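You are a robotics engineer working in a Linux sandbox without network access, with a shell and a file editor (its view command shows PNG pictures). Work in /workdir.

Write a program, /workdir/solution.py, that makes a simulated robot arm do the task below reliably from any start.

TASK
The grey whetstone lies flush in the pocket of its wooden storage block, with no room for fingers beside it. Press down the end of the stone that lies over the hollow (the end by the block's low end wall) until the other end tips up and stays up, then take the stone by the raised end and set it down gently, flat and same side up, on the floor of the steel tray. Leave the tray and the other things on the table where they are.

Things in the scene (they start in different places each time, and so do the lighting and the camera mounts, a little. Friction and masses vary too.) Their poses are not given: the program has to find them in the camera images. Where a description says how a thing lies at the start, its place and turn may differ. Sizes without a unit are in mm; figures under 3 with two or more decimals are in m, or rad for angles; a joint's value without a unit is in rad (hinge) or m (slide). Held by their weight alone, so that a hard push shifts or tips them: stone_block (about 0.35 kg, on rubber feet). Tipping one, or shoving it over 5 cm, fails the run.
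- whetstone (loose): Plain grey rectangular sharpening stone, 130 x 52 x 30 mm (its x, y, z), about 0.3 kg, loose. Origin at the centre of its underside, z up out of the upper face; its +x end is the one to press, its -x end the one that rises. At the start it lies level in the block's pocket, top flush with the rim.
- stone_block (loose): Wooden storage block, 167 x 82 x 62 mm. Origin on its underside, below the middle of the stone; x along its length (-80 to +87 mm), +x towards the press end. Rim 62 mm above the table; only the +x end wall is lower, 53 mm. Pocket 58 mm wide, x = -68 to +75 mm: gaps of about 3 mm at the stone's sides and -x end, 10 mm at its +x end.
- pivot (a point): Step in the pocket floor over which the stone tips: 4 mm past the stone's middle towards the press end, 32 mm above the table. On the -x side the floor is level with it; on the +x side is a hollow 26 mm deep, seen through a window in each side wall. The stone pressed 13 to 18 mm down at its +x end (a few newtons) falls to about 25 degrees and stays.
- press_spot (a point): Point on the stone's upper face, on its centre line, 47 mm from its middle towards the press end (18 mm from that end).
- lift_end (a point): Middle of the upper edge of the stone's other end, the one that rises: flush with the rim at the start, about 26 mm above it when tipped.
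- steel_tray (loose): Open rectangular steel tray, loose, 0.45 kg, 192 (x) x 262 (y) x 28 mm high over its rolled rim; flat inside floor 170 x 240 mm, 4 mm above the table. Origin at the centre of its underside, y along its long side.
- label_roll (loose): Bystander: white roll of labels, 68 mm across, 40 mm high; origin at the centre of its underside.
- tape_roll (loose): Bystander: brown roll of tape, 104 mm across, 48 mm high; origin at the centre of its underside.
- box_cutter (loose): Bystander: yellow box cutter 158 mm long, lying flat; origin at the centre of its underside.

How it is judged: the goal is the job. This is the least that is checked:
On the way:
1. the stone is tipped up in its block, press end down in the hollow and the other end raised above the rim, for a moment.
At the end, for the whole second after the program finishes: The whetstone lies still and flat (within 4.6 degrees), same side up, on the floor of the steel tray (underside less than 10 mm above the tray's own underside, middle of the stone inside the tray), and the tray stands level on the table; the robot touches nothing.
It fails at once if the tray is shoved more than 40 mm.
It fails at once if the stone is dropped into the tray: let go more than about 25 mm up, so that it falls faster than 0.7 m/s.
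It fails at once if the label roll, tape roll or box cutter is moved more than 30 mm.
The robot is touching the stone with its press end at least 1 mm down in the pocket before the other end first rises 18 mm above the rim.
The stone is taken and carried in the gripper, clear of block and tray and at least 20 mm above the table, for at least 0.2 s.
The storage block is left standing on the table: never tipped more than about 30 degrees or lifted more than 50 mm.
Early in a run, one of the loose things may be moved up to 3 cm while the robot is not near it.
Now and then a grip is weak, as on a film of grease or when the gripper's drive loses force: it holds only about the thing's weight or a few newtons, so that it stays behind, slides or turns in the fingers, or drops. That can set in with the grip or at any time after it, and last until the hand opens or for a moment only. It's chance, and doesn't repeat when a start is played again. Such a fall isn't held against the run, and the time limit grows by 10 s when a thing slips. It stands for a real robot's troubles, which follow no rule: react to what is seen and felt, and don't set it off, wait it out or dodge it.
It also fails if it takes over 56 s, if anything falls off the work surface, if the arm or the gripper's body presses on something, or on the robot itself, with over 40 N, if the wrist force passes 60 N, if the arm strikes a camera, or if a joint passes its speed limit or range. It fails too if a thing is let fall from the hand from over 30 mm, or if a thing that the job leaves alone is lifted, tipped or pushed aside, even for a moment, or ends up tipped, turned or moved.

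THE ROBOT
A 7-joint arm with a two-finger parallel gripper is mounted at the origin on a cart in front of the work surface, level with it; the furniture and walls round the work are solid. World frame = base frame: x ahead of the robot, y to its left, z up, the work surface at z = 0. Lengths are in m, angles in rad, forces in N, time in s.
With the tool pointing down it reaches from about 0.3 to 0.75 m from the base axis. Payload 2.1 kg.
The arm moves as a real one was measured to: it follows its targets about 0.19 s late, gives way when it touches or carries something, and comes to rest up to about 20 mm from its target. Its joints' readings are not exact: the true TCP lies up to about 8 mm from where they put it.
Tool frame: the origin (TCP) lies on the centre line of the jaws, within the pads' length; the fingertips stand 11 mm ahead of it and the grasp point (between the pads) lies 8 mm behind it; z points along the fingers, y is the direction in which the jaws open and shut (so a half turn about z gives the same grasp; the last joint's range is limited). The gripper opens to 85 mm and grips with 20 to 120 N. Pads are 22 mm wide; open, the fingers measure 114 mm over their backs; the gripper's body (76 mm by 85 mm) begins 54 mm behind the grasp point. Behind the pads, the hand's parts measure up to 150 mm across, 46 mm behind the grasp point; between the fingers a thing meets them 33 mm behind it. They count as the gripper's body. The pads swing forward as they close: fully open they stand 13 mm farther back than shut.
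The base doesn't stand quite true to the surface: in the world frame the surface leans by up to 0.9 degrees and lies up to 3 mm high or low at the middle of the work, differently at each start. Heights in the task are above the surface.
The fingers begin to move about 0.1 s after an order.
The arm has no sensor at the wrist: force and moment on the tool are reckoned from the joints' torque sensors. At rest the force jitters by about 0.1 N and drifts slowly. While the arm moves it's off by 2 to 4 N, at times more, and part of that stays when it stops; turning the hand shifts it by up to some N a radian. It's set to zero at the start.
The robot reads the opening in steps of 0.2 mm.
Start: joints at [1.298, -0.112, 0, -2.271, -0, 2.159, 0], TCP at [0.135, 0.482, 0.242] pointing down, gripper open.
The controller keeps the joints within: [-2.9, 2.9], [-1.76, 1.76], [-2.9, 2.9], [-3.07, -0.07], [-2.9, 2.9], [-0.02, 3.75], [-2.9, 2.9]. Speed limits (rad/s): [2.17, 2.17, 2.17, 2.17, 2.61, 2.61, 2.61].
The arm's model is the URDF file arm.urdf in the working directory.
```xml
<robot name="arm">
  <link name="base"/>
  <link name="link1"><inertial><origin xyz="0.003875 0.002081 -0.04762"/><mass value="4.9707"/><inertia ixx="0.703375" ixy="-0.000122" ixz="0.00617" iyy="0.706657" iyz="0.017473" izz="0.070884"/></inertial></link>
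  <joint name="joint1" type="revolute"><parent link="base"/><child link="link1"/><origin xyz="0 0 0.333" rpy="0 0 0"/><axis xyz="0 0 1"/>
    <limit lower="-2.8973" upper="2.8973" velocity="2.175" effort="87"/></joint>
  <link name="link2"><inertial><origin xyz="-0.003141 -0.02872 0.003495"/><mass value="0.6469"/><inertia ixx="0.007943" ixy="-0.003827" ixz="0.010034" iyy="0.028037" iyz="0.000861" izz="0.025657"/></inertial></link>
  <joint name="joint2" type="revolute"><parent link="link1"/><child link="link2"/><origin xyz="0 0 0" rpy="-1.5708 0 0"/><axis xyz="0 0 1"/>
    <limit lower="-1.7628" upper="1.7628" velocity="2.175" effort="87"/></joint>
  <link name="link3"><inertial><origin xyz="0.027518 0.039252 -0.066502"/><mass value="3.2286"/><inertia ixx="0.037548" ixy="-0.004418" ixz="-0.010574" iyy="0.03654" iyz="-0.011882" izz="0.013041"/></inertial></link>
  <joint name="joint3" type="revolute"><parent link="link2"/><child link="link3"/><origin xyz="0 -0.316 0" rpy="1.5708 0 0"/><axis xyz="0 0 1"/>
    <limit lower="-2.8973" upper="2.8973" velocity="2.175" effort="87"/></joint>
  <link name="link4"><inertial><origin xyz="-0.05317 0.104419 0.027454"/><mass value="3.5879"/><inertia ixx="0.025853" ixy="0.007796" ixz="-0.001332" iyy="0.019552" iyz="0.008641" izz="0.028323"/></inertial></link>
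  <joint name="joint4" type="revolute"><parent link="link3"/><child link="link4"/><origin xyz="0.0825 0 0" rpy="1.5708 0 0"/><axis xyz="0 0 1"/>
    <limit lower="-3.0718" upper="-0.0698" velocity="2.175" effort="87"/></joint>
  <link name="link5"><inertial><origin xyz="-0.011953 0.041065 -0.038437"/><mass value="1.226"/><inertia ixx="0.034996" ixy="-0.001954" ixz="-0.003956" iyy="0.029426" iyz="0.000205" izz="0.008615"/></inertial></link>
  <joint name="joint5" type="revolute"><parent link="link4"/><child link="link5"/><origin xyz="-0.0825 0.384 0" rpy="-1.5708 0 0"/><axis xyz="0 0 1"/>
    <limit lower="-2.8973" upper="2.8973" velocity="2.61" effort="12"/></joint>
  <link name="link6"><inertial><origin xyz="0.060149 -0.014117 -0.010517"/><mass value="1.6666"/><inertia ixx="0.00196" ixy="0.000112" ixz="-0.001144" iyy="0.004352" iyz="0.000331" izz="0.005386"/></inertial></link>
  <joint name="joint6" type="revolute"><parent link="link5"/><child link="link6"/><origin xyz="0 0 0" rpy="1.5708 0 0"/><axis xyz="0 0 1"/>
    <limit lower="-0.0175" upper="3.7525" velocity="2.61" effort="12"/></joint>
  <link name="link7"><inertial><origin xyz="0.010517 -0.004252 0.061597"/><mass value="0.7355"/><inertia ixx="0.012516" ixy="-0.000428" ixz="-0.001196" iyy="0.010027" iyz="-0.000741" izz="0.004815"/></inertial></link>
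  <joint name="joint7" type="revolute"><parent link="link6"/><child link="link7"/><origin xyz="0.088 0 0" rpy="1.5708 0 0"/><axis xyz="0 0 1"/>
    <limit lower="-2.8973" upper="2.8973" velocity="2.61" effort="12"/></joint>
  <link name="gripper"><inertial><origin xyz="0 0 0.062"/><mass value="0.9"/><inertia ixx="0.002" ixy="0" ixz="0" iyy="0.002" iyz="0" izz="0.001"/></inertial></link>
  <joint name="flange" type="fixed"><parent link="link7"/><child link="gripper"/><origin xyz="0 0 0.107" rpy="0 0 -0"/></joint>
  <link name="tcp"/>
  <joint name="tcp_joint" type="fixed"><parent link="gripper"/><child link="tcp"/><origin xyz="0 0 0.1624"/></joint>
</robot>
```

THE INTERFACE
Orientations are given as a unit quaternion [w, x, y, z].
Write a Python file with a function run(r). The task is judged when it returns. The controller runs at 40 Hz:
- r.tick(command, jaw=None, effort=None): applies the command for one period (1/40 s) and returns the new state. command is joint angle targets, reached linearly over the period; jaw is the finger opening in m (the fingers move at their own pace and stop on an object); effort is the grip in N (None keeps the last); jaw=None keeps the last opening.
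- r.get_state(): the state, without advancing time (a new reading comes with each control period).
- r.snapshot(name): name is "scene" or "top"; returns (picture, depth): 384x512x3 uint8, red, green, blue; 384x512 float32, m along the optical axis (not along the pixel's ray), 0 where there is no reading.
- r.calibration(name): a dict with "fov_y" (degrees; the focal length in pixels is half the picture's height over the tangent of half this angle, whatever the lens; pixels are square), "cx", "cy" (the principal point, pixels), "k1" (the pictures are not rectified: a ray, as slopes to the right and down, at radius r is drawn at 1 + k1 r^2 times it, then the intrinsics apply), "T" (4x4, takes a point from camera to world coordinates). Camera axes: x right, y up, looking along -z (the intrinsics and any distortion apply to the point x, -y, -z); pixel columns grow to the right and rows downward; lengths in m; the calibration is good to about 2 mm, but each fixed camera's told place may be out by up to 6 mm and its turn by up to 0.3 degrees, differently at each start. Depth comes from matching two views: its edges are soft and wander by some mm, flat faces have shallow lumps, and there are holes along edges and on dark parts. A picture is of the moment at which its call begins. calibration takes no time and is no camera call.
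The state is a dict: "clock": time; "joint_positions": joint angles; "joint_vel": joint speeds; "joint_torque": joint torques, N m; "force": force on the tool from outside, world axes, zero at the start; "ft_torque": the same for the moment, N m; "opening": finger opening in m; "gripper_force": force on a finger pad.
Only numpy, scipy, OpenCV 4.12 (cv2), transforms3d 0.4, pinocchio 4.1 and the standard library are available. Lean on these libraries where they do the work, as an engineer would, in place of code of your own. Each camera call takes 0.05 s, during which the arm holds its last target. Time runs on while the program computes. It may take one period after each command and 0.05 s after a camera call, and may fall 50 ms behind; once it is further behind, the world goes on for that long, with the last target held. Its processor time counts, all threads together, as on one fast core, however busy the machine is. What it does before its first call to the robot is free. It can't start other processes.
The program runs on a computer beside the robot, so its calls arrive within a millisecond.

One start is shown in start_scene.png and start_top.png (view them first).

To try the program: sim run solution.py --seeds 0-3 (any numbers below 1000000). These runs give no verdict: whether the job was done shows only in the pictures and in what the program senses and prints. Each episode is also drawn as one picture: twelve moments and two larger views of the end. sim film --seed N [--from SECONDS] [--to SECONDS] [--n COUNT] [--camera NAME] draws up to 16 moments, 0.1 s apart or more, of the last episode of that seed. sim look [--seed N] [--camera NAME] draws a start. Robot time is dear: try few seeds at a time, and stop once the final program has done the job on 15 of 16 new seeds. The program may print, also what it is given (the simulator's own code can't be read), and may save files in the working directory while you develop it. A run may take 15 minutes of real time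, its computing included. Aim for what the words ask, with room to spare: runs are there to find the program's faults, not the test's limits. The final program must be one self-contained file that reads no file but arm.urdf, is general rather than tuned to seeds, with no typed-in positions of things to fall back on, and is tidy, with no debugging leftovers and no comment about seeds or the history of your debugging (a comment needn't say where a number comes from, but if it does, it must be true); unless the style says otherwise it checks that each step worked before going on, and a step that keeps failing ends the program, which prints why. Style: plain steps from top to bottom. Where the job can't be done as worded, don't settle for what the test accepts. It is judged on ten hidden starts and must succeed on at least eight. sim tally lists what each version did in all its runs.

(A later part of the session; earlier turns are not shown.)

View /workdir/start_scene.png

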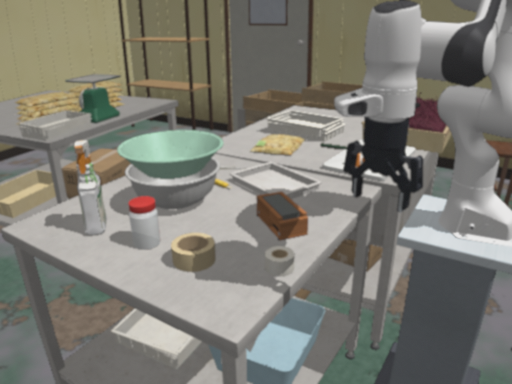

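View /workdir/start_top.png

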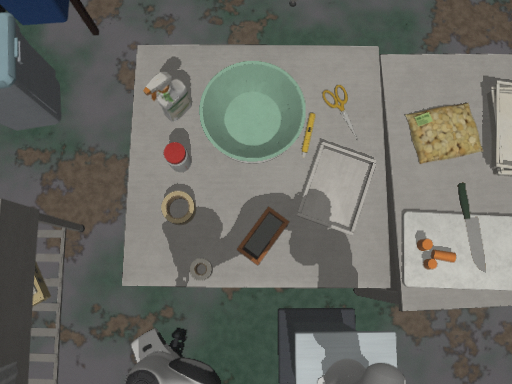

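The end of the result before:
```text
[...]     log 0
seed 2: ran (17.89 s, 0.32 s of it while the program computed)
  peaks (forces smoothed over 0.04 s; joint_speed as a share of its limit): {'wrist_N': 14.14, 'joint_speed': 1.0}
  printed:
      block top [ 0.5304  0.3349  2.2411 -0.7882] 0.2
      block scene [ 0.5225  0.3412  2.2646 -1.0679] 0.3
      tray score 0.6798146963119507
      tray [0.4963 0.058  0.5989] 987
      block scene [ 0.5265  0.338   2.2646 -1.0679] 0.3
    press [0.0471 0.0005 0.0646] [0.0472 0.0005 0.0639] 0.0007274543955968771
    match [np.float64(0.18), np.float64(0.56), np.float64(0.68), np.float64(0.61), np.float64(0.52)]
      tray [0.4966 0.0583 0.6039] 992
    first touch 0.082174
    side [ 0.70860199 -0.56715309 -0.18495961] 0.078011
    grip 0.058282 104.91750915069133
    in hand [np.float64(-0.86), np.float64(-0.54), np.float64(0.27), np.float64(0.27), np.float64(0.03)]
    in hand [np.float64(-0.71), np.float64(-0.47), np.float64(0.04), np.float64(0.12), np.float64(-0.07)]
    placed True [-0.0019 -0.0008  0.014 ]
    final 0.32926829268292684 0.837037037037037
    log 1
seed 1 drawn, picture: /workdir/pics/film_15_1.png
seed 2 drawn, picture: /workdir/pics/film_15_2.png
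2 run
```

```bash
cd /workdir; cat > a3.py <<'E'
import pickle,sys,numpy as np
np.set_printoptions(precision=1,suppress=True,linewidth=240,sign=' ',floatmode='fixed')
d=pickle.load(open(f"data/r{sys.argv[1]}.pkl","rb")); t0,t1,n=float(sys.argv[2]),float(sys.argv[3]),int(sys.argv[4])
for l in [l for l in d["log"] if t0<=l["clock"]<=t1][::n]:
    R=l["tcp"][:3,:3]; M=l["ft_torque"]+np.cross(R[:,2]*.169,l["force"])*-1
    print(f"{l['clock']:5.2f} {l['where'][1][0][:6]:6}{l['where'][-1][1]}",l["tcp"][:3,3]*1e3,(l["tcp"]-l["want"])[:3,3]*1e3,"F",l["force"],"M",M@R*100,f"{l['opening']*1e3:.1f} {l['gripper_force']:.2f}",np.round((l["joint_positions"]-l["ref"])*1e3).astype(int),np.round(abs(l["joint_vel"]).max(),2),abs(l["joint_vel"]).argmax())
E
python3 a3.py 1 0 18 4;
```

View /workdir/pics/film_15_2.png

```text
 0.54 move  332 [ 134.7  481.3  242.2] [ 0.0 -0.0 -0.0] F [ 0.0 -0.2 -0.1] M [ 2.1  3.7  1.3] 85.4 0.00 [  1  -7   0 -11  -2  14   1] 0.0 2
 0.64 move  332 [ 135.0  482.3  242.1] [ 0.0  1.1 -0.1] F [ 1.0  1.2  0.3] M [ 19.7 -13.7  -6.0] 83.1 0.00 [  1  -7   0 -12  -2  20   0] 0.2 5
 0.74 move  332 [ 136.4  481.7  240.2] [-0.0  0.9 -1.5] F [-0.1 -0.0  0.1] M [ 8.8 -0.8 -0.5] 69.9 0.00 [  4  -4  -3 -12  -2  20  -2] 0.1 6
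 0.84 move  332 [ 140.9  479.7  236.7] [ 1.3 -0.2 -4.0] F [-0.9 -0.8  0.1] M [-6.0 22.3  8.6] 55.4 0.00 [  4   2  -6 -10  -2  18  -1] 0.17 6
 0.94 move  332 [ 147.5  477.0  233.2] [ 2.4 -1.3 -5.9] F [-0.7 -1.0 -0.5] M [  0.6  26.5   8.9] 40.0 0.00 [ 2  7 -6 -8 -2 13 -3] 0.24 6
 1.04 move  332 [ 155.3  474.0  230.9] [ 2.1 -1.9 -5.7] F [-0.1 -1.6  1.0] M [  7.0  33.7  10.0] 24.3 0.00 [ 2  8 -6 -5 -3  7 -4] 0.36 6
 1.14 move  332 [ 164.5  470.7  230.0] [ 0.5 -2.0 -3.4] F [-1.4 -2.2  1.1] M [-4.2 57.4 18.7] 8.5 0.00 [ 5  5 -6 -2 -3 -2 -4] 0.49 6
 1.24 move  332 [ 176.4  466.4  229.2] [-1.1 -2.4 -0.0] F [-0.7  1.1  1.3] M [-21.0 -14.5  -6.9] 0.0 0.00 [  7  -1  -6   1  -2 -12  -4] 0.58 6
 1.34 move  332 [ 192.7  462.2  226.9] [-1.1 -1.8  2.6] F [-0.9 -0.9 -0.2] M [ 11.9  22.1   5.4] 0.0 0.00 [  7  -5  -6   2  -1 -14  -5] 0.67 6
 1.44 move  332 [ 213.1  458.1  222.0] [ 0.7 -0.4  3.4] F [-0.4 -1.4 -0.7] M [ 26.2  20.6   6.7] 0.0 0.00 [ 4 -6 -6  2  0 -6 -7] 0.76 6
 1.54 move  332 [ 236.1  454.1  216.6] [ 3.0  1.7  4.3] F [-0.9 -1.9  0.0] M [ 22.5  36.5  13.5] 0.0 0.00 [ 2 -7 -6  1  0  6 -9] 0.86 6
 1.64 move  332 [ 259.2  448.3  211.3] [ 3.7  2.4  5.8] F [-1.0 -2.5  0.3] M [ 35.4  44.0  18.7] 0.0 0.00 [ 2 -7 -6  4  0  5 -9] 0.94 6
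 1.74 move  332 [ 281.4  440.1  203.8] [ 2.3  1.2  5.5] F [-1.8 -1.5 -0.5] M [ 24.7  42.0  15.5] 0.0 0.00 [ 4 -8 -6  3  1 -1 -7] 1.01 6
 1.84 move  332 [ 304.3  431.5  194.3] [ 0.7 -0.2  3.4] F [-0.6 -1.5 -1.3] M [ 41.3  13.9   7.4] 0.0 0.00 [ 4 -8 -5 -1  0 -1 -5] 1.04 6
 1.94 move  332 [ 328.4  423.4  184.2] [ 0.1 -1.1  0.9] F [-2.0 -0.8 -0.2] M [ 14.2  33.1  12.7] 0.0 0.00 [ 3 -5 -4 -5  0  3 -4] 1.04 6
 2.04 move  332 [ 353.2  415.7  175.3] [ 0.4 -1.6 -0.6] F [-1.5 -3.1 -1.0] M [ 74.1  21.9   9.7] 0.0 0.00 [ 1 -3 -3 -6 -1  5 -4] 1.03 6
 2.14 move  332 [ 377.5  408.7  168.2] [ 1.1 -1.6 -0.5] F [-2.0 -1.5 -0.1] M [ 37.2  31.1  16.0] 0.0 0.00 [-1 -1 -2 -3 -1  3 -3] 1.01 6
 2.24 move  332 [ 400.2  402.4  162.2] [ 1.4 -1.4  0.3] F [-3.6  0.4  0.4] M [ 15.1  69.8  29.3] 0.0 0.00 [-2 -1 -1 -1 -1  0 -2] 0.97 6
 2.34 move  332 [ 420.7  396.7  156.4] [ 1.1 -1.0  0.8] F [-2.0 -1.5  0.2] M [ 47.1  22.6  11.1] 0.0 0.00 [-2 -1  0  0 -1 -1  0] 0.9 6
 2.44 move  332 [ 438.7  391.5  150.1] [ 0.5 -0.8  0.2] F [-2.7 -1.4 -1.6] M [ 70.3  28.9  14.7] 0.0 0.00 [-1  0  0  0 -2 -1  2] 0.81 6
 2.54 move  332 [ 454.3  386.5  143.9] [-0.1 -0.9 -1.2] F [-2.3 -0.5 -1.7] M [ 53.2  28.8  15.6] 0.0 0.00 [-2  2  1  0 -2 -1  3] 0.69 6
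 2.64 move  332 [ 467.6  382.2  138.1] [-0.3 -1.3 -2.9] F [-1.1 -2.1 -0.4] M [ 52.9 -15.8   0.3] 0.0 0.00 [-2  5  1  0 -2  0  4] 0.57 6
 2.74 move  332 [ 478.5  378.7  133.3] [-0.3 -1.6 -4.4] F [-0.4 -0.9  0.1] M [ 17.0 -12.1   1.1] 0.0 0.00 [-3  7  1  0 -2  1  5] 0.45 6
 2.84 move  332 [ 487.0  376.8  130.7] [ 0.2 -1.2 -4.5] F [-2.5 -1.3 -1.5] M [ 66.2   9.9   8.7] 0.0 0.00 [-3  9  1  1 -2  2  6] 0.33 6
 2.94 move  332 [ 493.3  376.4  130.4] [ 1.0  0.1 -3.1] F [-2.6 -0.6 -2.2] M [ 66.0  19.5  10.7] 0.0 0.00 [-2  8  1  4 -1  3  7] 0.21 6
 3.04 move  332 [ 497.0  376.7  131.4] [ 1.5  1.4 -1.1] F [-2.3 -1.5 -1.0] M [70.0 -2.8  2.7] 0.0 0.00 [-1  6  1  5 -1  3  8] 0.11 6
 3.14 move  332 [ 498.4  377.1  132.4] [ 1.5  2.2  0.3] F [-2.1 -1.7 -0.8] M [62.3 -9.2  1.0] 0.0 0.00 [ 0  4  1  5  0  2  8] 0.03 6
 3.24 move  332 [ 498.2  377.6  132.5] [ 0.9  2.7  0.5] F [-1.6 -2.0 -0.4] M [ 53.6 -16.9  -1.7] 0.0 0.00 [ 0  3  2  5  0  3  7] 0.02 2
 3.44 move  337 [ 494.4  380.4  131.2] [-2.9  5.5  0.4] F [-0.9 -1.5 -0.0] M [ 33.0 -26.5  -6.5] 0.0 0.00 [-1 -3  9 -5  8 11  0] 0.02 2
 3.54 move  337 [ 492.3  380.0  126.9] [-5.0  5.1  5.0] F [-0.3 -1.8  3.5] M [ 47.3 -25.7  -6.8] 0.0 0.00 [ -2 -13  10  -7  13  -1  -3] 0.14 1
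 3.64 move  337 [ 489.1  376.0  110.3] [-8.2  1.1  3.8] F [-2.6 -1.3  2.9] M [ 44.2   5.7   3.9] 0.0 0.00 [ -3 -12  10  -4   8 -25  -4] 0.38 1
 3.74 move  337 [ 489.5  374.5   86.7] [-7.8 -0.4 -6.8] F [-3.2 -0.5 -0.2] M [ 59.0  24.4  14.2] 0.0 0.00 [ -4   9  10  -1   2 -15  -1] 0.43 1
 3.84 move  337 [ 490.6  375.0   70.0] [ -6.7   0.2 -19.1] F [-3.7  0.6 -2.0] M [ 44.4  37.3  14.8] 0.0 0.00 [-4 32 10  0  1 11  1] 0.18 5
 3.94 settle338 [ 495.4  376.0   72.1] [ -1.9   1.2 -16.9] F [-2.8 -0.2 -1.5] M [ 42.3  17.9  10.4] 0.0 0.00 [-4 34  7  8  1 15  1] 0.14 3
 4.04 settle338 [ 503.2  378.7   85.2] [ 5.9  3.8 -3.8] F [ 0.2 -1.6  0.3] M [ 38.9 -35.5  -6.9] 0.0 0.00 [-4 20  3 19  1  9  1] 0.19 1
 4.14 settle338 [ 503.7  378.2   94.6] [ 6.4  3.3  5.6] F [-1.9 -1.5  2.4] M [ 47.2 -16.3  -2.4] 0.0 0.00 [-4  3  2 21  1 -8  1] 0.18 5
 4.24 settle338 [ 501.4  376.7   95.1] [ 4.1  1.8  6.1] F [-1.8 -0.2  2.1] M [ 39.7   9.7   5.0] 0.0 0.00 [ -4   0   2  18   1 -17   1] 0.08 3
 4.34 settle338 [ 497.2  373.8   90.5] [-0.1 -1.1  1.5] F [-0.4 -0.6  0.7] M [  6.0 -18.6  -1.2] 0.0 0.00 [ -3   0   2   8   1 -17   1] 0.1 3
 4.44 settle338 [ 494.2  372.1   87.1] [-3.1 -2.8 -1.9] F [-0.2  0.1  1.1] M [-16.2 -10.5   2.6] 0.0 0.00 [ -3   2   2   2   1 -17   1] 0.02 3
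 4.54 settle338 [ 494.1  372.6   86.9] [-3.2 -2.3 -2.1] F [-0.2  0.2  2.3] M [-13.1  -9.3   2.1] 0.0 0.00 [ -2   2   2   1   1 -15   1] 0.06 5
 4.64 settle338 [ 495.3  373.7   87.4] [-2.0 -1.1 -1.6] F [-0.2  0.1  2.0] M [-7.2 -9.1  0.6] 0.0 0.00 [-2  2  2  1  1 -9  1] 0.05 5
 4.74 move  345 [ 496.1  374.4   87.7] [-1.2 -0.4  0.2] F [-0.2 -0.2  1.7] M [ -2.1 -14.4  -0.2] 0.0 0.00 [-3 -5  2 -9  9  7 -6] 0.02 5
 4.84 move  345 [ 498.0  376.0   86.9] [ 0.7  1.1  1.4] F [-0.4 -0.4  1.4] M [  6.8 -13.1  -2.7] 0.0 0.00 [ -3  -7   2 -12   8  20  -6] 0.05 1
 4.94 move  345 [ 496.7  375.2   82.9] [-0.6  0.3 -0.6] F [-1.0 -1.3  1.3] M [ 24.8 -22.3  -4.1] 0.0 0.00 [ -2  -4   2 -11   6  16  -5] 0.08 1
 5.04 move  345 [ 495.0  374.3   78.4] [-2.3 -0.5 -3.1] F [-1.6 -0.0 -0.4] M [ 28.0   5.9   5.7] 0.0 0.00 [ -1   0   2 -11   4  11  -5] 0.06 1
 5.14 move  345 [ 494.2  373.8   75.8] [-3.1 -1.1 -3.7] F [-1.5 -0.9 -0.1] M [ 35.7 -10.1  -0.1] 0.0 0.00 [ -1   1   2 -10   3   7  -5] 0.03 1
 5.24 move  345 [ 494.8  374.1   75.8] [-2.5 -0.7 -1.7] F [-2.1 -0.8  0.2] M [43.4 -0.8  2.6] 0.0 0.00 [-1 -1  2 -7  3  3 -5] 0.03 3
 5.34 move  345 [ 495.9  374.8   76.8] [-1.4 -0.1  1.3] F [-2.2 -0.8  0.7] M [ 48.5   2.1   4.6] 0.0 0.00 [-1 -5  1 -4  2 -2 -5] 0.02 3
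 5.44 move  345 [ 496.4  374.7   76.3] [-0.9 -0.2  2.8] F [-2.8  0.0  1.2] M [ 46.1  23.6  11.7] 0.0 0.00 [-1 -6  1 -1  2 -6 -4] 0.03 1
 5.54 move  345 [ 496.0  374.1   73.6] [-1.3 -0.8  2.1] F [-3.4 -0.6  0.9] M [ 59.8  21.2  10.6] 0.0 0.00 [-1 -5  0 -1  2 -9 -4] 0.06 1
 5.64 move  345 [ 496.2  374.1   69.7] [-1.1 -0.8  0.2] F [-2.8 -0.1  1.0] M [ 42.1  20.7   9.5] 0.0 0.00 [-1 -1  0  0  1 -6 -4] 0.1 5
 5.74 move  345 [ 496.6  374.5   65.9] [-0.7 -0.4 -1.6] F [-2.3 -1.2  1.1] M [46.9 -5.4  1.8] 0.0 0.00 [ 0  3  0  0  1 -1 -4] 0.08 5
 5.84 move  345 [ 496.8  374.7   63.9] [-0.5 -0.1 -1.6] F [-3.8 -1.3  4.2] M [41.7 -7.6  4.4] -0.0 1.57 [ 0  3  0  1  1  0 -2] 0.02 5
 5.94 move  349 [ 497.2  375.2   72.6] [ 0.3  0.5 -2.6] F [-4.0 -1.6  1.3] M [ 31.9   8.6   9.0] -0.0 0.22 [-1  1  0 -9  7 20 -6] 0.11 5
 6.04 move  349 [ 496.3  374.4   76.3] [ -0.7  -0.4 -11.7] F [-2.8 -0.0 -2.4] M [ 40.2  18.9  11.1] 0.0 0.00 [ 0 21  0  0  3 17 -3] 0.48 5
 6.14 move  349 [ 496.7  373.6   92.5] [ -0.5  -1.2 -13.7] F [-2.0 -0.9 -2.4] M [42.9 -8.2  0.9] 0.0 0.00 [ 0 32 -1 17 -1 -5  0] 0.43 5
 6.24 move  349 [ 500.8  375.4  118.4] [ 3.6  0.5 -0.8] F [-0.4 -1.4 -0.0] M [ 41.1 -29.0  -6.0] 0.0 0.00 [  1  15  -3  24  -4 -18   2] 0.44 1
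 6.34 move  349 [ 504.3  377.9  138.2] [  7.0   3.0  16.2] F [-1.5 -1.3  2.4] M [ 55.0 -15.4  -3.1] 0.0 0.00 [  1 -13  -3  23  -4 -24   3] 0.2 1
 6.44 move  353 [ 503.3  377.7  139.5] [  4.3   5.1  17.6] F [-2.7 -1.0  1.4] M [ 46.8 -14.7   5.0] 0.0 0.00 [  0 -24  -3   8  27  -8 -22] 0.22 5
 6.54 move  353 [ 508.9  361.3  128.5] [ 1.5 -0.8  7.3] F [-1.1 -1.4  1.9] M [ 19.5 -36.1   5.4] 13.4 0.00 [ -1 -17  -3  -8   5   4 -19] 2.43 4
 6.64 move  353 [ 521.0  340.3  117.3] [ 0.7 -5.6 -2.8] F [-3.2  0.1 -0.8] M [ 24.2 -10.0  13.4] 28.2 0.00 [  7  -1  -3 -15 -58   6  37] 2.3 4
 6.74 move  353 [ 527.7  331.1  111.6] [-3.8 -0.6 -7.6] F [-1.8  0.2 -2.5] M [ 23.5 -47.9   5.2] 43.3 0.00 [ 17   9  -3 -12 -53   2  58] 0.72 4
 6.84 move  353 [ 530.1  331.7  111.8] [-6.2  6.1 -6.9] F [-2.4 -0.1 -2.3] M [ 34.5 -75.6   1.2] 58.1 0.00 [20 14 -3  3 -7 -5 31] 0.19 3
 7.14 move  358 [ 548.7  323.8  127.3] [12.1 -1.4  8.7] F [-2.3 -0.2  0.4] M [ 32.8 -59.4  13.1] 85.1 0.00 [-11  -4  -4  14   1   9  27] 0.07 0
 7.24 move  358 [ 549.2  322.7  126.1] [12.2 -2.1  8.9] F [-3.4 -0.6  1.8] M [ 61.7 -58.7  17.4] 85.1 0.00 [-13  -6  -4  11  -1  13  25] 0.11 4
 7.34 move  358 [ 543.7  321.0  117.6] [ 5.5 -2.2  4.4] F [-3.7  1.3  0.2] M [ 45.9 -29.8  18.1] 85.1 0.00 [-5 -4 -2  3 -9  3 21] 0.13 1
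 7.44 move  358 [ 537.0  317.6  103.7] [-3.1 -3.3 -2.8] F [-3.4 -0.1 -0.5] M [ 44.7 -65.0   6.5] 85.1 0.00 [  4   2  -1  -4  -9 -12  16] 0.2 1
 7.54 move  358 [ 535.6  315.4   91.7] [-6.9 -2.5 -6.6] F [-4.0 -1.0 -1.5] M [ 77.5 -61.3   6.4] 85.1 0.00 [  9   8  -1  -3  -4 -18  11] 0.23 5
 7.64 move  358 [ 540.5  314.1   84.8] [-4.4 -0.8 -5.3] F [-3.8 -0.3 -1.0] M [ 67.9 -55.2  10.3] 85.1 0.00 [ 7  8 -1 -1 -1 -8  5] 0.27 5
 7.74 move  358 [ 547.3  310.4   82.4] [ 0.5 -2.0 -1.0] F [-2.1 -0.8 -1.3] M [ 53.6 -67.6   8.5] 85.1 0.00 [-1  2 -1  0 -2 -1  0] 0.15 5
 7.84 move  358 [ 551.9  306.7   82.3] [ 3.9 -4.2  3.0] F [-2.6 -1.0 -1.2] M [ 58.3 -52.5  14.7] 85.1 0.00 [-8 -5 -1  0 -1  0 -3] 0.06 0
 7.94 move  358 [ 552.4  306.8   82.3] [ 4.0 -3.6  4.4] F [-2.5 -1.2 -0.6] M [ 57.8 -67.6   7.6] 85.1 0.00 [-7 -7 -1  0  0  0 -4] 0.02 0
 8.04 settle360 [ 550.4  310.1   81.8] [ 1.9 -0.2  3.9] F [-1.5 -0.5 -0.4] M [ 32.9 -72.4   6.4] 85.1 0.00 [-3 -6  1  0  0  0 -4] 0.07 0
 8.14 settle360 [ 547.3  314.6   80.8] [-1.1  4.3  2.9] F [-3.2  0.1  0.5] M [ 47.1 -65.6   6.5] 85.1 0.00 [ 5 -5  1  0  0  0 -4] 0.07 0
 8.24 settle360 [ 545.8  316.3   79.6] [-2.7  6.0  1.7] F [-3.6  0.3 -0.2] M [ 53.9 -54.2   8.7] 85.1 0.00 [ 9 -3  1  0  0  0 -4] 0.02 1
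 8.34 settle360 [ 546.2  314.8   78.7] [-2.2  4.5  0.8] F [-3.2 -0.4 -0.4] M [ 53.8 -60.0   7.1] 85.1 0.00 [ 8 -1  0  0  0  0 -4] 0.02 0
 8.44 settle360 [ 547.4  312.3   78.4] [-1.0  1.9  0.5] F [-1.3 -0.6 -0.6] M [ 31.8 -77.6   3.6] 85.1 0.00 [ 5 -1 -1  0  0  0 -4] 0.04 0
 8.54 wait  364 [ 548.6  310.3   78.4] [ 0.2 -0.0  0.5] F [-1.9 -1.1 -0.6] M [ 51.4 -75.4   4.4] 85.1 0.00 [ 1 -1 -1  0  0  0 -4] 0.02 0
 8.64 wait  364 [ 548.8  309.9   78.4] [ 0.4 -0.5  0.5] F [-2.2 -1.3 -0.8] M [ 59.1 -78.3   3.1] 83.3 0.00 [ 0 -1 -1  0  0  0 -4] 0.0 2
 8.74 wait  366 [ 549.7  310.9   79.3] [ 1.3  0.5  1.4] F [-1.5  0.0 -2.0] M [ 62.3 -81.6  -0.2] 79.3 1.22 [ 0 -1 -1  2  0  0 -4] 0.03 3
 8.84 wait  366 [ 550.0  311.4   79.6] [ 1.6  1.0  1.7] F [-1.2 -0.4 -0.6] M [ 72.6 -83.1  -1.7] 78.0 2.18 [ 0 -1  0  3  0  0 -4] 0.0 4
 8.94 wait  366 [ 550.0  311.4   79.7] [ 1.6  1.0  1.8] F [-1.1 -0.3 -0.9] M [ 68.1 -88.3  -1.0] 78.0 2.05 [ 0 -1  0  3  0  0 -4] 0.0 1
 9.04 wait  366 [ 550.0  311.4   79.6] [ 1.6  1.0  1.7] F [-1.0 -0.4 -0.9] M [ 68.6 -85.0  -2.4] 78.0 2.08 [ 0 -1  0  3  0  0 -4] 0.0 6
 9.14 wait  369 [ 550.0  311.4   79.6] [ 1.6  1.0  1.7] F [-1.1 -0.3 -0.9] M [ 66.4 -85.3  -2.0] 78.0 2.08 [ 0 -1  0  3  0  0 -4] 0.0 3
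 9.24 wait  369 [ 552.0  314.4   82.2] [ 3.6  4.0  4.3] F [-1.6  2.2  4.9] M [ 48.9 -67.1  -9.7] 69.0 10.01 [ 0 -1  1  9  0  1 -4] 0.11 3
 9.34 wait  369 [ 553.3  316.3   83.8] [ 4.9  5.9  5.9] F [ 0.8  2.3  2.5] M [ 85.9 -68.6  11.6] 63.4 22.69 [ 1 -1  1 14  0  1 -4] 0.01 4
 9.44 wait  371 [ 553.0  316.2   84.7] [ 4.6  5.8  6.8] F [-6.6 -0.1  9.2] M [ 29.5 -84.9  29.7] 59.0 105.48 [ 2 -2  2 14  0 -3 -3] 0.03 5
 9.54 wait  371 [ 552.8  316.0   84.8] [ 4.4  5.6  6.9] F [-7.6 -0.5  9.8] M [ 39.2 -87.1  28.8] 58.5 105.00 [ 2 -2  2 14  0 -4 -2] 0.01 5
 9.64 wait  371 [ 552.8  316.0   84.8] [ 4.4  5.6  6.9] F [-7.7 -0.4 10.4] M [ 29.4 -90.2  30.1] 58.3 104.92 [ 2 -2  2 14  0 -5 -2] 0.0 5
 9.74 move  373 [ 552.8  315.9   84.8] [ 4.3  5.6  6.8] F [-7.7 -0.4 10.3] M [ 28.6 -88.3  30.9] 58.3 104.90 [-1 -7  2  5 -4  9  4] 0.0 6
 9.84 move  373 [ 552.4  315.5   84.9] [ 3.3  6.1  5.8] F [-0.9  3.0  7.0] M [125.6 -47.4   0.1] 57.9 105.40 [  4  -4   2   6 -14   3  21] 0.27 4
 9.94 move  373 [ 552.6  315.1   84.9] [ 1.8  7.8  3.2] F [-3.1  4.6  5.9] M [ 116.6    7.5   20.8] 57.9 104.39 [ 11   5   1  15 -13  -6  29] 0.81 4
10.04 move  373 [ 554.9  312.0   87.0] [ 1.5  8.0  1.2] F [-4.3  4.8  9.1] M [ 78.7  43.6   4.3] 57.9 105.33 [ 14  11  -2  22  -3 -12  22] 1.21 6
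10.14 move  373 [ 560.3  304.3   92.2] [ 3.7  4.3  1.4] F [-2.6  3.5  4.0] M [70.0 -0.8  6.5] 57.7 104.65 [  6  11  -3  24   8 -13   6] 1.39 6
10.24 move  373 [ 566.2  292.3   96.5] [ 6.3 -3.6  0.6] F [-3.3 -1.4 -0.4] M [ 61.6 -16.9   3.0] 57.4 105.50 [-8  9 -3 17 11 -7 -5] 1.23 6
10.34 move  373 [ 571.2  281.0   99.9] [  8.6 -11.4  -0.4] F [-1.3 -0.2  0.3] M [ 32.7  20.0  16.6] 56.7 105.16 [-19   5  -3   7   3   3  -8] 0.87 6
10.44 move  373 [ 570.9  275.5  101.0] [  6.4 -14.5  -2.3] F [-0.0 -2.7 -2.0] M [ 45.2 -13.4  -7.0] 49.2 106.21 [-20   2  -3  -3  -7   5  -5] 0.46 4
10.54 move  373 [ 566.7  278.6  100.1] [  1.2 -10.2  -4.6] F [-1.6 -2.1 -3.3] M [ 76.8   3.7  10.5] 49.2 107.42 [-12   2  -1  -9  -9   5   2] 0.15 4
10.64 move  373 [ 562.9  285.9  100.1] [-2.8 -2.8 -4.9] F [-1.1 -2.5 -3.2] M [ 42.7  43.1   4.8] 49.2 107.52 [ -5   2   5 -10  -9   6   6] 0.09 4
10.84 move  378 [ 559.4  292.9  100.1] [-6.2  4.7 -4.9] F [-1.8 -4.2 -2.8] M [ 34.0  26.1 -12.2] 49.2 107.42 [  5  -2   5 -19   1  19  -2] 0.14 4
10.94 move  378 [ 560.3  291.0   99.8] [-4.8  5.9 -5.2] F [-2.1 -0.4 -3.8] M [59.9 -7.6 -2.3] 49.2 107.37 [  7   3   3 -11   8  17  -1] 0.05 0
11.04 move  378 [ 564.3  282.9   99.8] [ 0.3  5.1 -5.2] F [-1.7  0.5 -3.5] M [ 80.2   3.2   0.9] 49.2 107.38 [ 6 14 -1  7  8  9  2] 0.16 0
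11.14 move  378 [ 567.5  270.6   99.8] [ 5.3  5.1 -5.2] F [-1.8  3.2 -3.1] M [ 61.1  25.9  20.4] 49.2 107.45 [ 4 27 -1 30  8 -3  1] 0.22 0
11.24 move  378 [ 565.8  252.5   99.7] [ 6.2  4.7 -5.3] F [-2.2  2.4 -2.4] M [ 66.6  29.1  19.3] 49.2 107.42 [  3  33  -2  41   8 -17   0] 0.43 3
11.34 move  378 [ 561.6  229.2   99.8] [ 5.2  3.7 -5.2] F [-1.7  0.8 -4.0] M [69.2 -5.6  5.3] 49.2 107.40 [  3  31  -2  36   6 -17  -1] 0.61 3
11.44 move  378 [ 557.0  202.2  100.7] [ 4.5  2.7 -4.3] F [-3.3  0.8 -3.6] M [ 100.5   12.0   15.6] 49.2 107.01 [ 3 23 -2 25  4 -8  0] 0.62 3
11.54 move  378 [ 553.2  173.0  102.8] [ 4.9  2.1 -2.2] F [-1.7  1.6 -3.1] M [ 104.0   13.7   18.6] 49.2 107.01 [ 2 16 -2 18  3  0  0] 0.55 3
11.64 move  378 [ 548.7  142.2  105.2] [ 4.7  0.8  0.2] F [-0.9  1.4 -2.0] M [80.2 -7.2 17.3] 49.2 107.19 [ 1  9 -2 14  3 -1 -1] 0.51 0
11.74 move  378 [ 542.9  111.6  107.4] [ 3.2 -0.9  2.4] F [-0.1  3.5  0.3] M [ 44.8 -20.1  43.0] 49.2 107.35 [-1  1 -2  9  3 -5  1] 0.49 0
11.84 move  378 [ 535.9   83.6  108.5] [ 0.1 -2.0  3.5] F [-1.3  0.7 -0.1] M [ 39.9 -31.5  19.3] 49.2 107.45 [-2 -7 -2  1  2 -9  0] 0.47 0
11.94 move  378 [ 529.0   59.1  107.8] [-3.4 -3.2  2.8] F [-2.3 -0.6  2.1] M [ 65.1 -62.5  13.8] 49.2 107.58 [ -3 -13  -2  -9   2  -8  -4] 0.39 0
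12.04 move  378 [ 525.4   40.8  107.3] [-4.2 -2.7  2.3] F [-1.5 -0.1  2.4] M [ 58.5 -91.7   8.6] 49.2 107.69 [ -3 -14  -2 -14   1  -2  -5] 0.28 0
12.14 move  378 [ 524.3   29.0  107.6] [-3.3 -0.8  2.6] F [-2.8  1.2  1.1] M [ 73.4 -41.1  17.9] 49.2 107.64 [  1 -14  -2 -12   1   0  -2] 0.17 0
12.24 move  378 [ 523.3   21.4  106.7] [-3.0  0.1  1.7] F [-1.7 -0.4 -3.4] M [ 42.6  22.8   9.9] 49.2 107.01 [  3 -11  -2 -10   0   0  -1] 0.12 0
12.34 move  378 [ 520.2   16.1  104.2] [-5.5 -1.2 -0.8] F [-1.2 -1.9 -3.0] M [ 34.2 -11.4  -4.7] 49.2 107.02 [  0  -9  -2 -15  -1   1  -3] 0.07 0
12.44 move  378 [ 518.4   14.2  102.8] [-7.2 -2.1 -2.2] F [-2.1 -1.8 -3.3] M [38.6 -2.0 -2.0] 49.2 107.02 [ -1  -9  -2 -18  -2   1  -4] 0.01 1
12.64 move  381 [ 520.1   18.4  104.1] [-5.4  2.1 -0.4] F [-3.0 -1.8 -2.5] M [79.6  2.0 -0.7] 49.2 107.02 [ -4 -12   6 -19  14   7 -19] 0.04 2
12.74 move  381 [ 522.6   19.8  103.6] [-3.0  3.4  4.1] F [-1.8 -1.6 -0.6] M [ 61.5   6.7   2.4] 49.2 107.04 [ -4 -19   7 -17  15   6 -21] 0.16 4
12.84 move  381 [ 521.5   18.9   94.4] [-4.0  2.5  5.8] F [-3.8 -1.0  0.6] M [ 72.0  27.6   5.7] 49.2 107.05 [ -3 -22   7 -14   3  -7 -19] 0.31 1
12.94 move  381 [ 520.4   18.1   76.1] [-5.1  1.7  2.0] F [-2.1 -2.1 -2.8] M [ 62.1  13.8   1.0] 49.2 107.08 [ -2 -13   5 -12   0  -7 -16] 0.5 5
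13.04 move  381 [ 521.7   15.6   59.8] [-3.8 -0.7 -0.4] F [-4.4 -1.4  7.3] M [  44.2 -146.6  -27.2] 49.2 108.62 [ -2  -6   1 -11  -3   2 -13] 0.28 1
13.14 move  381 [ 523.4   14.2   49.2] [-2.2 -2.1 -1.5] F [-5.7 -3.5 -2.2] M [ 43.2  12.9 -26.5] 49.2 107.11 [ -2  -1  -1  -8  -5   7 -10] 0.26 1
13.24 move  381 [ 525.8   14.1   44.3] [ 0.2 -2.2 -2.9] F [-3.9 -2.7 -2.1] M [ 61.2  30.1 -18.8] 49.2 107.08 [ -2   7  -1   0  -6   8 -10] 0.08 3
13.34 wait  382 [ 528.6   14.3   46.0] [ 3.1 -2.1 -1.0] F [-3.9 -2.1 -2.4] M [ 34.5  22.2 -18.6] 49.2 106.99 [-2  6 -1  5 -6  8 -8] 0.04 6
13.44 wait  382 [ 528.5   14.3   45.8] [ 3.0 -2.0 -1.2] F [-4.6 -3.3 -2.6] M [ 46.1  20.2 -20.5] 49.2 107.01 [-2  7 -1  5 -6  8 -4] 0.04 6
13.54 move  384 [ 528.2   14.3   45.5] [ 2.7 -2.0 -0.5] F [-5.0 -3.2 -2.0] M [ 51.3  31.5 -15.8] 49.2 107.02 [ -4   3  -1   1  13  12 -20] 0.01 6
13.64 move  384 [ 527.8   14.9   45.0] [ 2.2 -1.4  1.0] F [-1.8 -1.7 -2.1] M [38.1 11.6 -4.3] 49.2 107.07 [ -3  -1  -1   0  22   7 -20] 0.1 4
13.74 wait  386 [ 527.4   15.5   43.9] [ 0.2  0.1  0.1] F [-2.6 -2.1 -0.3] M [ 40.7  -5.1 -10.6] 49.2 107.27 [ 1  0  0  0 -6  0  5] 0.21 4
13.84 wait  386 [ 527.6   16.1   44.0] [ 0.5  0.6  0.2] F [-2.5 -2.6 -0.1] M [ 25.9 -18.2 -25.6] 49.2 107.51 [  2   0   0   1 -15   0  12] 0.01 4
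13.94 wait  388 [ 527.7   16.0   44.0] [ 0.5  0.6  0.2] F [-2.4 -2.5 -0.1] M [ 28.0 -20.9 -24.4] 49.2 107.54 [  2   0   0   1 -15   0  12] 0.0 5
14.04 wait  388 [ 527.7   16.1   44.0] [ 0.6  0.7  0.2] F [-1.5 -0.8 -0.8] M [46.6 -9.2 -0.2] 58.6 0.00 [  2   0   0   1 -15   0  13] 0.03 6
14.14 wait  388 [ 527.8   16.3   44.1] [ 0.6  0.9  0.3] F [-3.4 -2.0 -1.8] M [  1.9 -18.6  -6.0] 72.9 0.97 [  2   0   1   2 -15  -1  15] 0.05 5
14.24 wait  388 [ 527.6   16.6   43.9] [ 0.4  1.1  0.0] F [-0.7 -0.6 -1.0] M [ 24.4 -18.2  -3.1] 78.0 0.00 [  2   1   1   2 -15  -2  15] 0.0 2
14.34 wait  388 [ 527.9   16.6   44.1] [ 0.8  1.2  0.3] F [-0.7 -0.3 -1.0] M [ 25.1 -12.0  -0.8] 78.0 0.00 [  2   1   1   3 -15  -2  15] 0.01 3
14.44 move  389 [ 528.0   16.7   44.1] [ 0.9  1.2 -0.6] F [-0.7 -0.5 -0.6] M [ 23.5 -16.0  -0.1] 78.0 0.00 [ 0  2  1 -1  4  8 -4] 0.0 6
14.54 move  389 [ 526.7   17.7   44.9] [-0.3  2.2 -7.8] F [-1.3 -1.1 -1.8] M [ 45.1 -10.5  -0.6] 78.0 0.00 [ 0 19  2  2 16 14 -4] 0.36 5
14.64 move  389 [ 522.3   17.9   53.3] [ -4.4   2.2 -16.5] F [-1.4 -0.2 -3.2] M [22.7 -6.7 -2.3] 78.0 0.00 [  2  38   2   9   2   5   4] 0.54 5
14.74 move  389 [ 523.2   18.0   76.9] [ -3.0   2.1 -15.2] F [-2.5  0.2 -3.0] M [ 55.3  12.4   9.0] 78.0 0.00 [ 4 38  2 14 -8 -2 14] 0.65 1
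14.84 move  389 [ 528.5   17.7  111.0] [ 2.6  1.6 -1.6] F [-2.5 -0.9 -0.9] M [60.4 -4.5  2.4] 78.0 0.00 [  4  13   2  16 -15 -11  21] 0.71 1
14.94 move  389 [ 533.6   17.5  142.2] [  8.0   1.2  16.8] F [-1.0 -0.9  2.2] M [ 46.0 -12.1   0.2] 78.0 0.00 [  4 -22   2  18 -19 -21  26] 0.49 1
15.04 move  389 [ 532.6   17.4  153.1] [  7.0   1.1  24.1] F [-3.0  0.3  4.6] M [ 52.2  28.3  15.8] 78.0 0.00 [  4 -41   2  13 -19 -30  27] 0.09 3
15.14 move  390 [ 522.7   17.0  141.0] [-2.8 -0.1 11.8] F [-3.4 -1.0  1.9] M [ 57.6   0.5   5.4] 78.0 0.00 [  0 -31   1  -7  -4 -22  11] 0.23 1
15.24 move  390 [ 513.5   20.0  123.9] [-11.4  -4.7  -6.7] F [-2.7 -3.2 -2.3] M [ 38.6 -18.7  -1.0] 78.0 0.00 [-12  -3   1 -20  11  -7  -5] 0.23 1
15.34 move  390 [ 512.3   34.6  119.6] [-11.1  -9.9 -14.9] F [-2.9 -3.9 -2.7] M [ 44.3 -11.8   3.4] 78.0 0.00 [-21  16   1 -18   9   3 -14] 0.48 0
15.44 move  390 [ 522.2   71.2  132.2] [ 1.5 -6.5 -9.0] F [-2.1 -3.5 -0.8] M [ 63.6   1.1  10.2] 78.0 0.00 [-16  19   2  -2   6  20  -9] 0.86 0
15.54 move  390 [ 526.0  126.6  153.6] [ 8.8  4.0  3.5] F [-1.0 -2.5  1.0] M [58.7 -9.1  2.0] 78.0 0.00 [-1  7  3 14  2 14  6] 1.08 0
15.64 move  390 [ 514.4  187.1  171.8] [  1.4  12.0  11.4] F [-1.7  0.0  2.6] M [ 47.9   0.6   3.7] 78.0 0.00 [ 14 -15   7   9  -1  -6  19] 1.07 0
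15.74 move  390 [ 496.9  240.2  180.5] [-11.8  10.5   9.2] F [-4.1  1.4  0.1] M [ 58.3  25.9   6.4] 78.0 0.00 [ 19 -34   8 -20  -5  -9  24] 0.89 0
15.84 move  390 [ 488.1  283.4  185.1] [-16.7   2.7   3.7] F [-5.2  1.1  0.4] M [ 54.3  37.2  13.0] 78.0 0.00 [ 12 -42   8 -48  -8   7  20] 0.69 3
15.94 move  390 [ 490.7  319.7  190.8] [-10.6  -3.3   1.0] F [-3.1  0.1 -0.1] M [ 57.9   6.8   3.4] 78.0 0.00 [ -1 -34   8 -46 -10  17  13] 0.92 3
16.04 move  390 [ 496.5  348.3  196.7] [-2.5 -4.6  1.0] F [-2.5  0.3  1.3] M [ 55.9   9.3   5.3] 78.0 0.00 [ -7 -16   6 -22 -11   8   7] 0.81 3
16.14 move  390 [ 498.8  367.2  199.3] [ 1.1 -2.2  0.4] F [-2.1  0.9  0.2] M [ 52.8   9.5   3.4] 78.0 0.00 [ -3   0   2   2 -12  -5   5] 0.42 3
16.24 move  390 [ 498.0  375.5  197.8] [ 0.7  0.8 -2.1] F [-0.7 -0.2 -0.4] M [ 40.2 -32.8  -9.2] 78.0 0.00 [  4  10   0  11 -12  -7   7] 0.07 1
```

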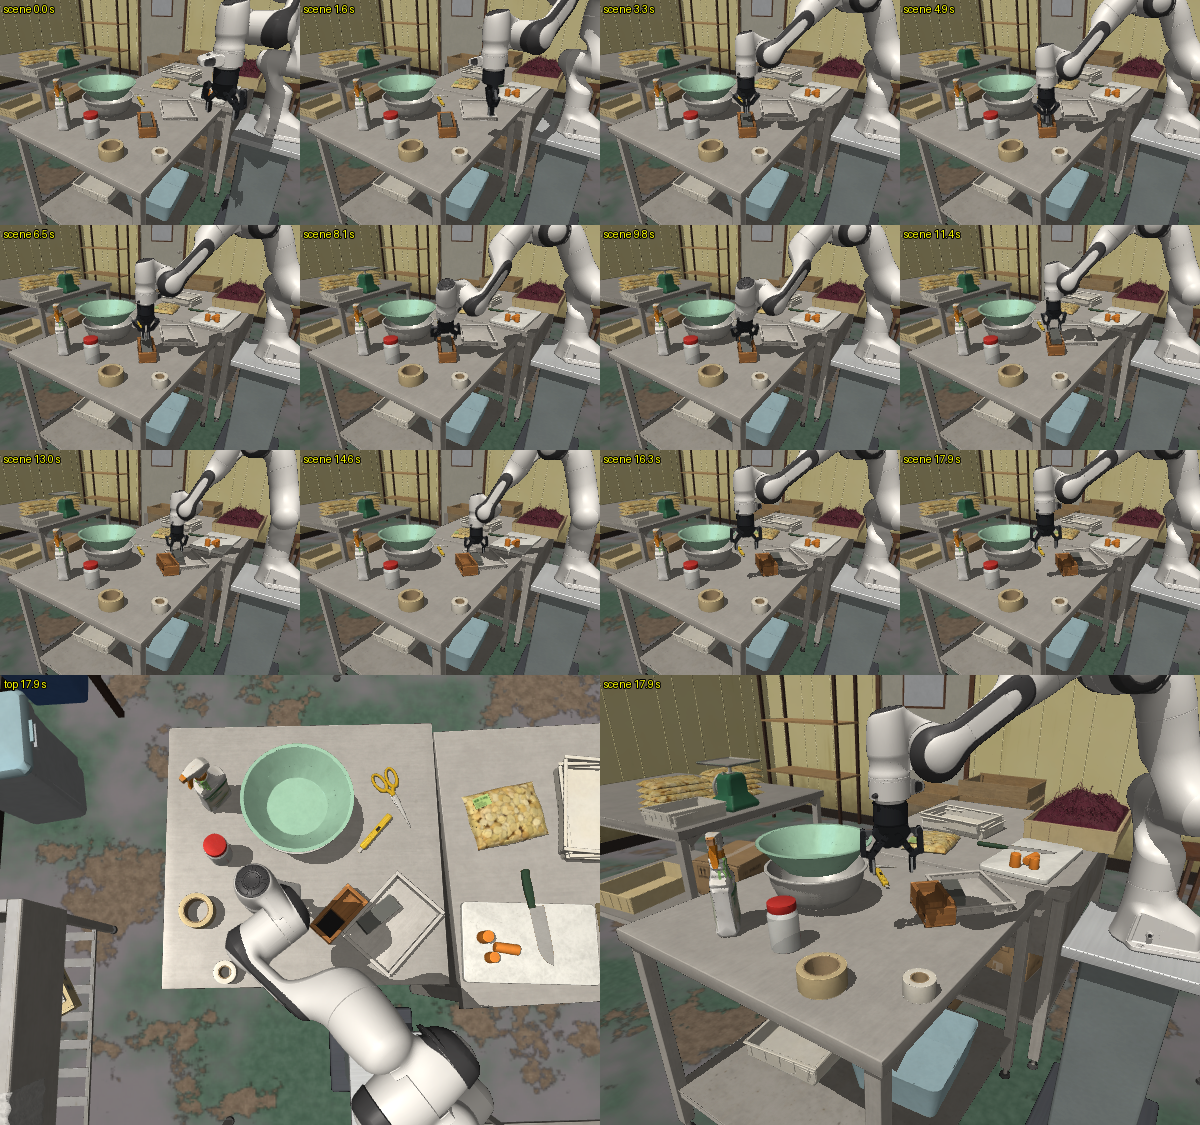

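```bash
cd /workdir; cat > sysid.py <<'E'
import pickle,numpy as np,pinocchio as pin
from scipy.optimize import lsq_linear
np.set_printoptions(precision=2,suppress=True,linewidth=200)
m=pin.buildModelFromUrdf("arm.urdf"); D=m.createData(); F=m.getFrameId("gripper")
def sets():
    log=pickle.load(open("data/e1.pkl","rb"))[0]
    yield [dict(l[3],cmd=l[1]+l[2]) for l in log]
    for k in(0,1): yield pickle.load(open(f"data/r{k}.pkl","rb"))["log"]
S=[]
for L in sets():
    t=np.array([l["clock"] for l in L]); tt=np.arange(t[0],t[-1],.025)
    ip=lambda k:np.array([np.interp(tt,t,x) for x in np.array([l[k] for l in L]).reshape(len(L),-1).T]).T
    c=np.array([l["cmd"] for l in L])[np.clip(np.searchsorted(t,tt+.005)-1,0,None)]
    q,v,g=ip("joint_positions"),ip("joint_vel"),ip("gripper_force")[:,0]
    a=np.gradient(v,.025,axis=0)
    J=np.array([pin.computeFrameJacobian(m,D,x,F,pin.LOCAL_WORLD_ALIGNED).copy() for x in q])
    tau=np.array([pin.rnea(m,D,x,y,z).copy()-pin.computeGeneralizedGravity(m,D,x) for x,y,z in zip(q,v,a)])
    S.append((c,q,v,a,J,tau,np.convolve(g,np.ones(9),"same")==0))
for d in range(0,5):
 for al in (1,.5,.3):
  A=[];y=[]
  for si,(c,q,v,a,J,tau,ok) in enumerate(S):
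    u=np.vstack([c[:1]]*d+[c[:len(c)-d]]).copy()
    for i in range(1,len(u)): u[i]=u[i-1]+al*(u[i]-u[i-1])
    for i in np.nonzero(ok)[0]:
        e=u[i]-q[i]; Jl,Jr=J[i][:3],J[i][3:]
        B=np.zeros((7,21)); B[:,7*si:7*si+7]=np.eye(7)
        R=np.c_[np.diag(e),Jl.T@Jl@e,Jr.T@Jr@e,-np.diag(v[i]),-Jl.T@Jl@v[i],-Jr.T@Jr@v[i],-np.diag(np.sign(v[i])),-np.diag(a[i]),B]
        k=abs(v[i])>.02; A.append(R[k]); y.append(tau[i][k])
  A=np.vstack(A);y=np.concatenate(y)
  # compare against a hybrid joint + Cartesian impedance law
  x=np.linalg.lstsq(A,y,rcond=None)[0]
  print(d,al,np.std(A@x-y).round(3),np.std(y).round(2),"K",x[:9],"D",x[9:18],"f",x[18:25],"arm",x[25:32])
E
python3 sysid.py
```

```text
0 1 0.417 1.74 K [-29.05 -22.04   6.43 -12.01   0.17   3.64  -1.19 192.63  -0.54] D [-5.04 -4.77 -7.38 -2.2   0.06  0.69 -0.11 30.3  -0.25] f [-0.04  0.14  0.29 -0.03  0.01  0.03 -0.06] arm [-0.94 -1.28 -1.09 -0.29 -0.02 -0.01 -0.01]
0 0.5 0.384 1.74 K [-23.89 -16.62  11.91  -7.49   0.12   5.06  -1.33 239.23   0.9 ] D [-3.64 -3.21 -5.61 -0.99  0.03  0.77 -0.13 32.64  0.02] f [ 0.07  0.33  0.36  0.13  0.    0.07 -0.02] arm [-0.72 -0.98 -0.86 -0.18 -0.02 -0.   -0.01]
0 0.3 0.345 1.74 K [ -8.33  -4.3   21.3    0.58  -0.27   7.54  -0.63 306.43   4.  ] D [-0.89 -0.3  -2.98  0.82 -0.06  0.8  -0.03 32.38  0.44] f [ 0.3   0.64  0.5   0.35 -0.01  0.15  0.07] arm [-0.4  -0.61 -0.56 -0.1  -0.02  0.    0.  ]
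1 1 0.372 1.74 K [-21.28 -13.85  13.32  -5.9    0.07   4.69  -1.1  242.67   1.  ] D [-3.27 -2.66 -4.38 -0.66  0.02  0.71 -0.1  33.29  0.04] f [ 0.11  0.37  0.34  0.17 -0.    0.07 -0.01] arm [-0.67 -0.89 -0.81 -0.16 -0.02 -0.   -0.01]
1 0.5 0.316 1.74 K [ -3.85   0.46  24.95   3.92  -0.59   8.39   0.33 309.02   4.72] D [-0.31  0.6  -1.67  1.52 -0.11  0.97  0.08 34.85  0.61] f [ 0.37  0.71  0.52  0.43 -0.02  0.17  0.11] arm [-0.35 -0.47 -0.48 -0.05 -0.02  0.01  0.01]
1 0.3 0.267 1.74 K [ 23.54  17.23  33.56  14.77  -2.19  12.3    2.71 389.66   9.97] D [ 2.65  3.82  2.01  3.3  -0.31  0.97  0.29 32.43  1.08] f [ 0.71  1.05  0.62  0.69 -0.04  0.3   0.26] arm [-0.06 -0.21 -0.22 -0.03 -0.03  0.    0.02]
2 1 0.295 1.74 K [  1.5    4.85  27.33   5.85  -0.87  10.36   1.06 314.92   5.68] D [ 0.42  1.5  -0.43  1.94 -0.17  1.24  0.17 35.66  0.77] f [ 0.44  0.78  0.52  0.49 -0.02  0.22  0.14] arm [-0.29 -0.36 -0.39 -0.01 -0.02  0.02  0.01]
2 0.5 0.234 1.74 K [ 27.71  22.48  37.46  18.51  -2.95  15.89   4.29 395.43  11.92] D [ 3.35  5.02  3.38  4.22 -0.45  1.47  0.48 35.85  1.45] f [ 0.8   1.15  0.63  0.78 -0.06  0.4   0.34] arm [-0.05 -0.07 -0.16  0.   -0.03  0.01  0.02]
2 0.3 0.31 1.74 K [ 45.96  29.77  33.43  22.68  -4.11  16.15   4.1  447.18  14.79] D [ 3.5   5.81  7.56  4.16 -0.47  0.94  0.36 29.45  1.25] f [ 0.96  1.27  0.42  0.86 -0.06  0.42  0.37] arm [-0.08 -0.23 -0.25 -0.14 -0.03 -0.02  0.01]
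3 1 0.24 1.74 K [ 30.27  25.18  36.95  18.92  -2.92  18.01   4.42 393.14  13.22] D [ 3.51  5.56  4.93  4.36 -0.48  1.75  0.5  36.28  1.63] f [ 0.85  1.18  0.56  0.8  -0.05  0.48  0.38] arm [-0.09 -0.04 -0.21 -0.01 -0.03  0.    0.02]
3 0.5 0.356 1.74 K [ 40.49  29.62  32.2   22.08  -3.54  15.91   3.56 434.86  14.48] D [ 3.17  6.09  8.92  4.42 -0.46  1.1   0.34 32.93  1.35] f [ 0.95  1.28  0.28  0.83 -0.05  0.43  0.36] arm [-0.26 -0.27 -0.43 -0.18 -0.02 -0.04  0.01]
3 0.3 0.499 1.74 K [ 39.91  30.62  27.85  19.37  -2.38  11.98   0.65 409.72  13.49] D [ 1.54  5.32 12.59  3.21 -0.24  0.42  0.1  20.66  0.7 ] f [ 0.82  1.16 -0.04  0.63 -0.02  0.31  0.25] arm [-0.53 -0.7  -0.79 -0.35 -0.02 -0.05  0.  ]
4 1 0.438 1.74 K [ 29.04  25.51  25.66  15.69  -2.23   7.91   1.47 396.08  11.13] D [ 1.79  5.25  9.77  3.45 -0.3   0.5   0.17 32.    0.99] f [ 0.81  1.16  0.02  0.64 -0.03  0.22  0.25] arm [-0.5  -0.46 -0.7  -0.27 -0.02 -0.06  0.  ]
4 0.5 0.575 1.74 K [ 31.29  27.39  27.62  15.25  -1.06   6.88  -0.43 361.82  10.22] D [ 1.13  5.   13.41  2.98 -0.14  0.26  0.04 22.12  0.56] f [ 0.73  1.07 -0.23  0.45 -0.01  0.18  0.17] arm [-0.8  -0.88 -1.16 -0.43 -0.02 -0.06 -0.  ]
4 0.3 0.651 1.74 K [ 26.4   31.87  35.13  14.6    0.17   5.01  -2.05 291.95  10.88] D [ 0.26  4.45 15.63  2.29 -0.07  0.    0.02  8.99  0.21] f [ 0.53  0.91 -0.31  0.23  0.02  0.14  0.14] arm [-0.99 -1.22 -1.42 -0.5  -0.02 -0.04  0.  ]
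```

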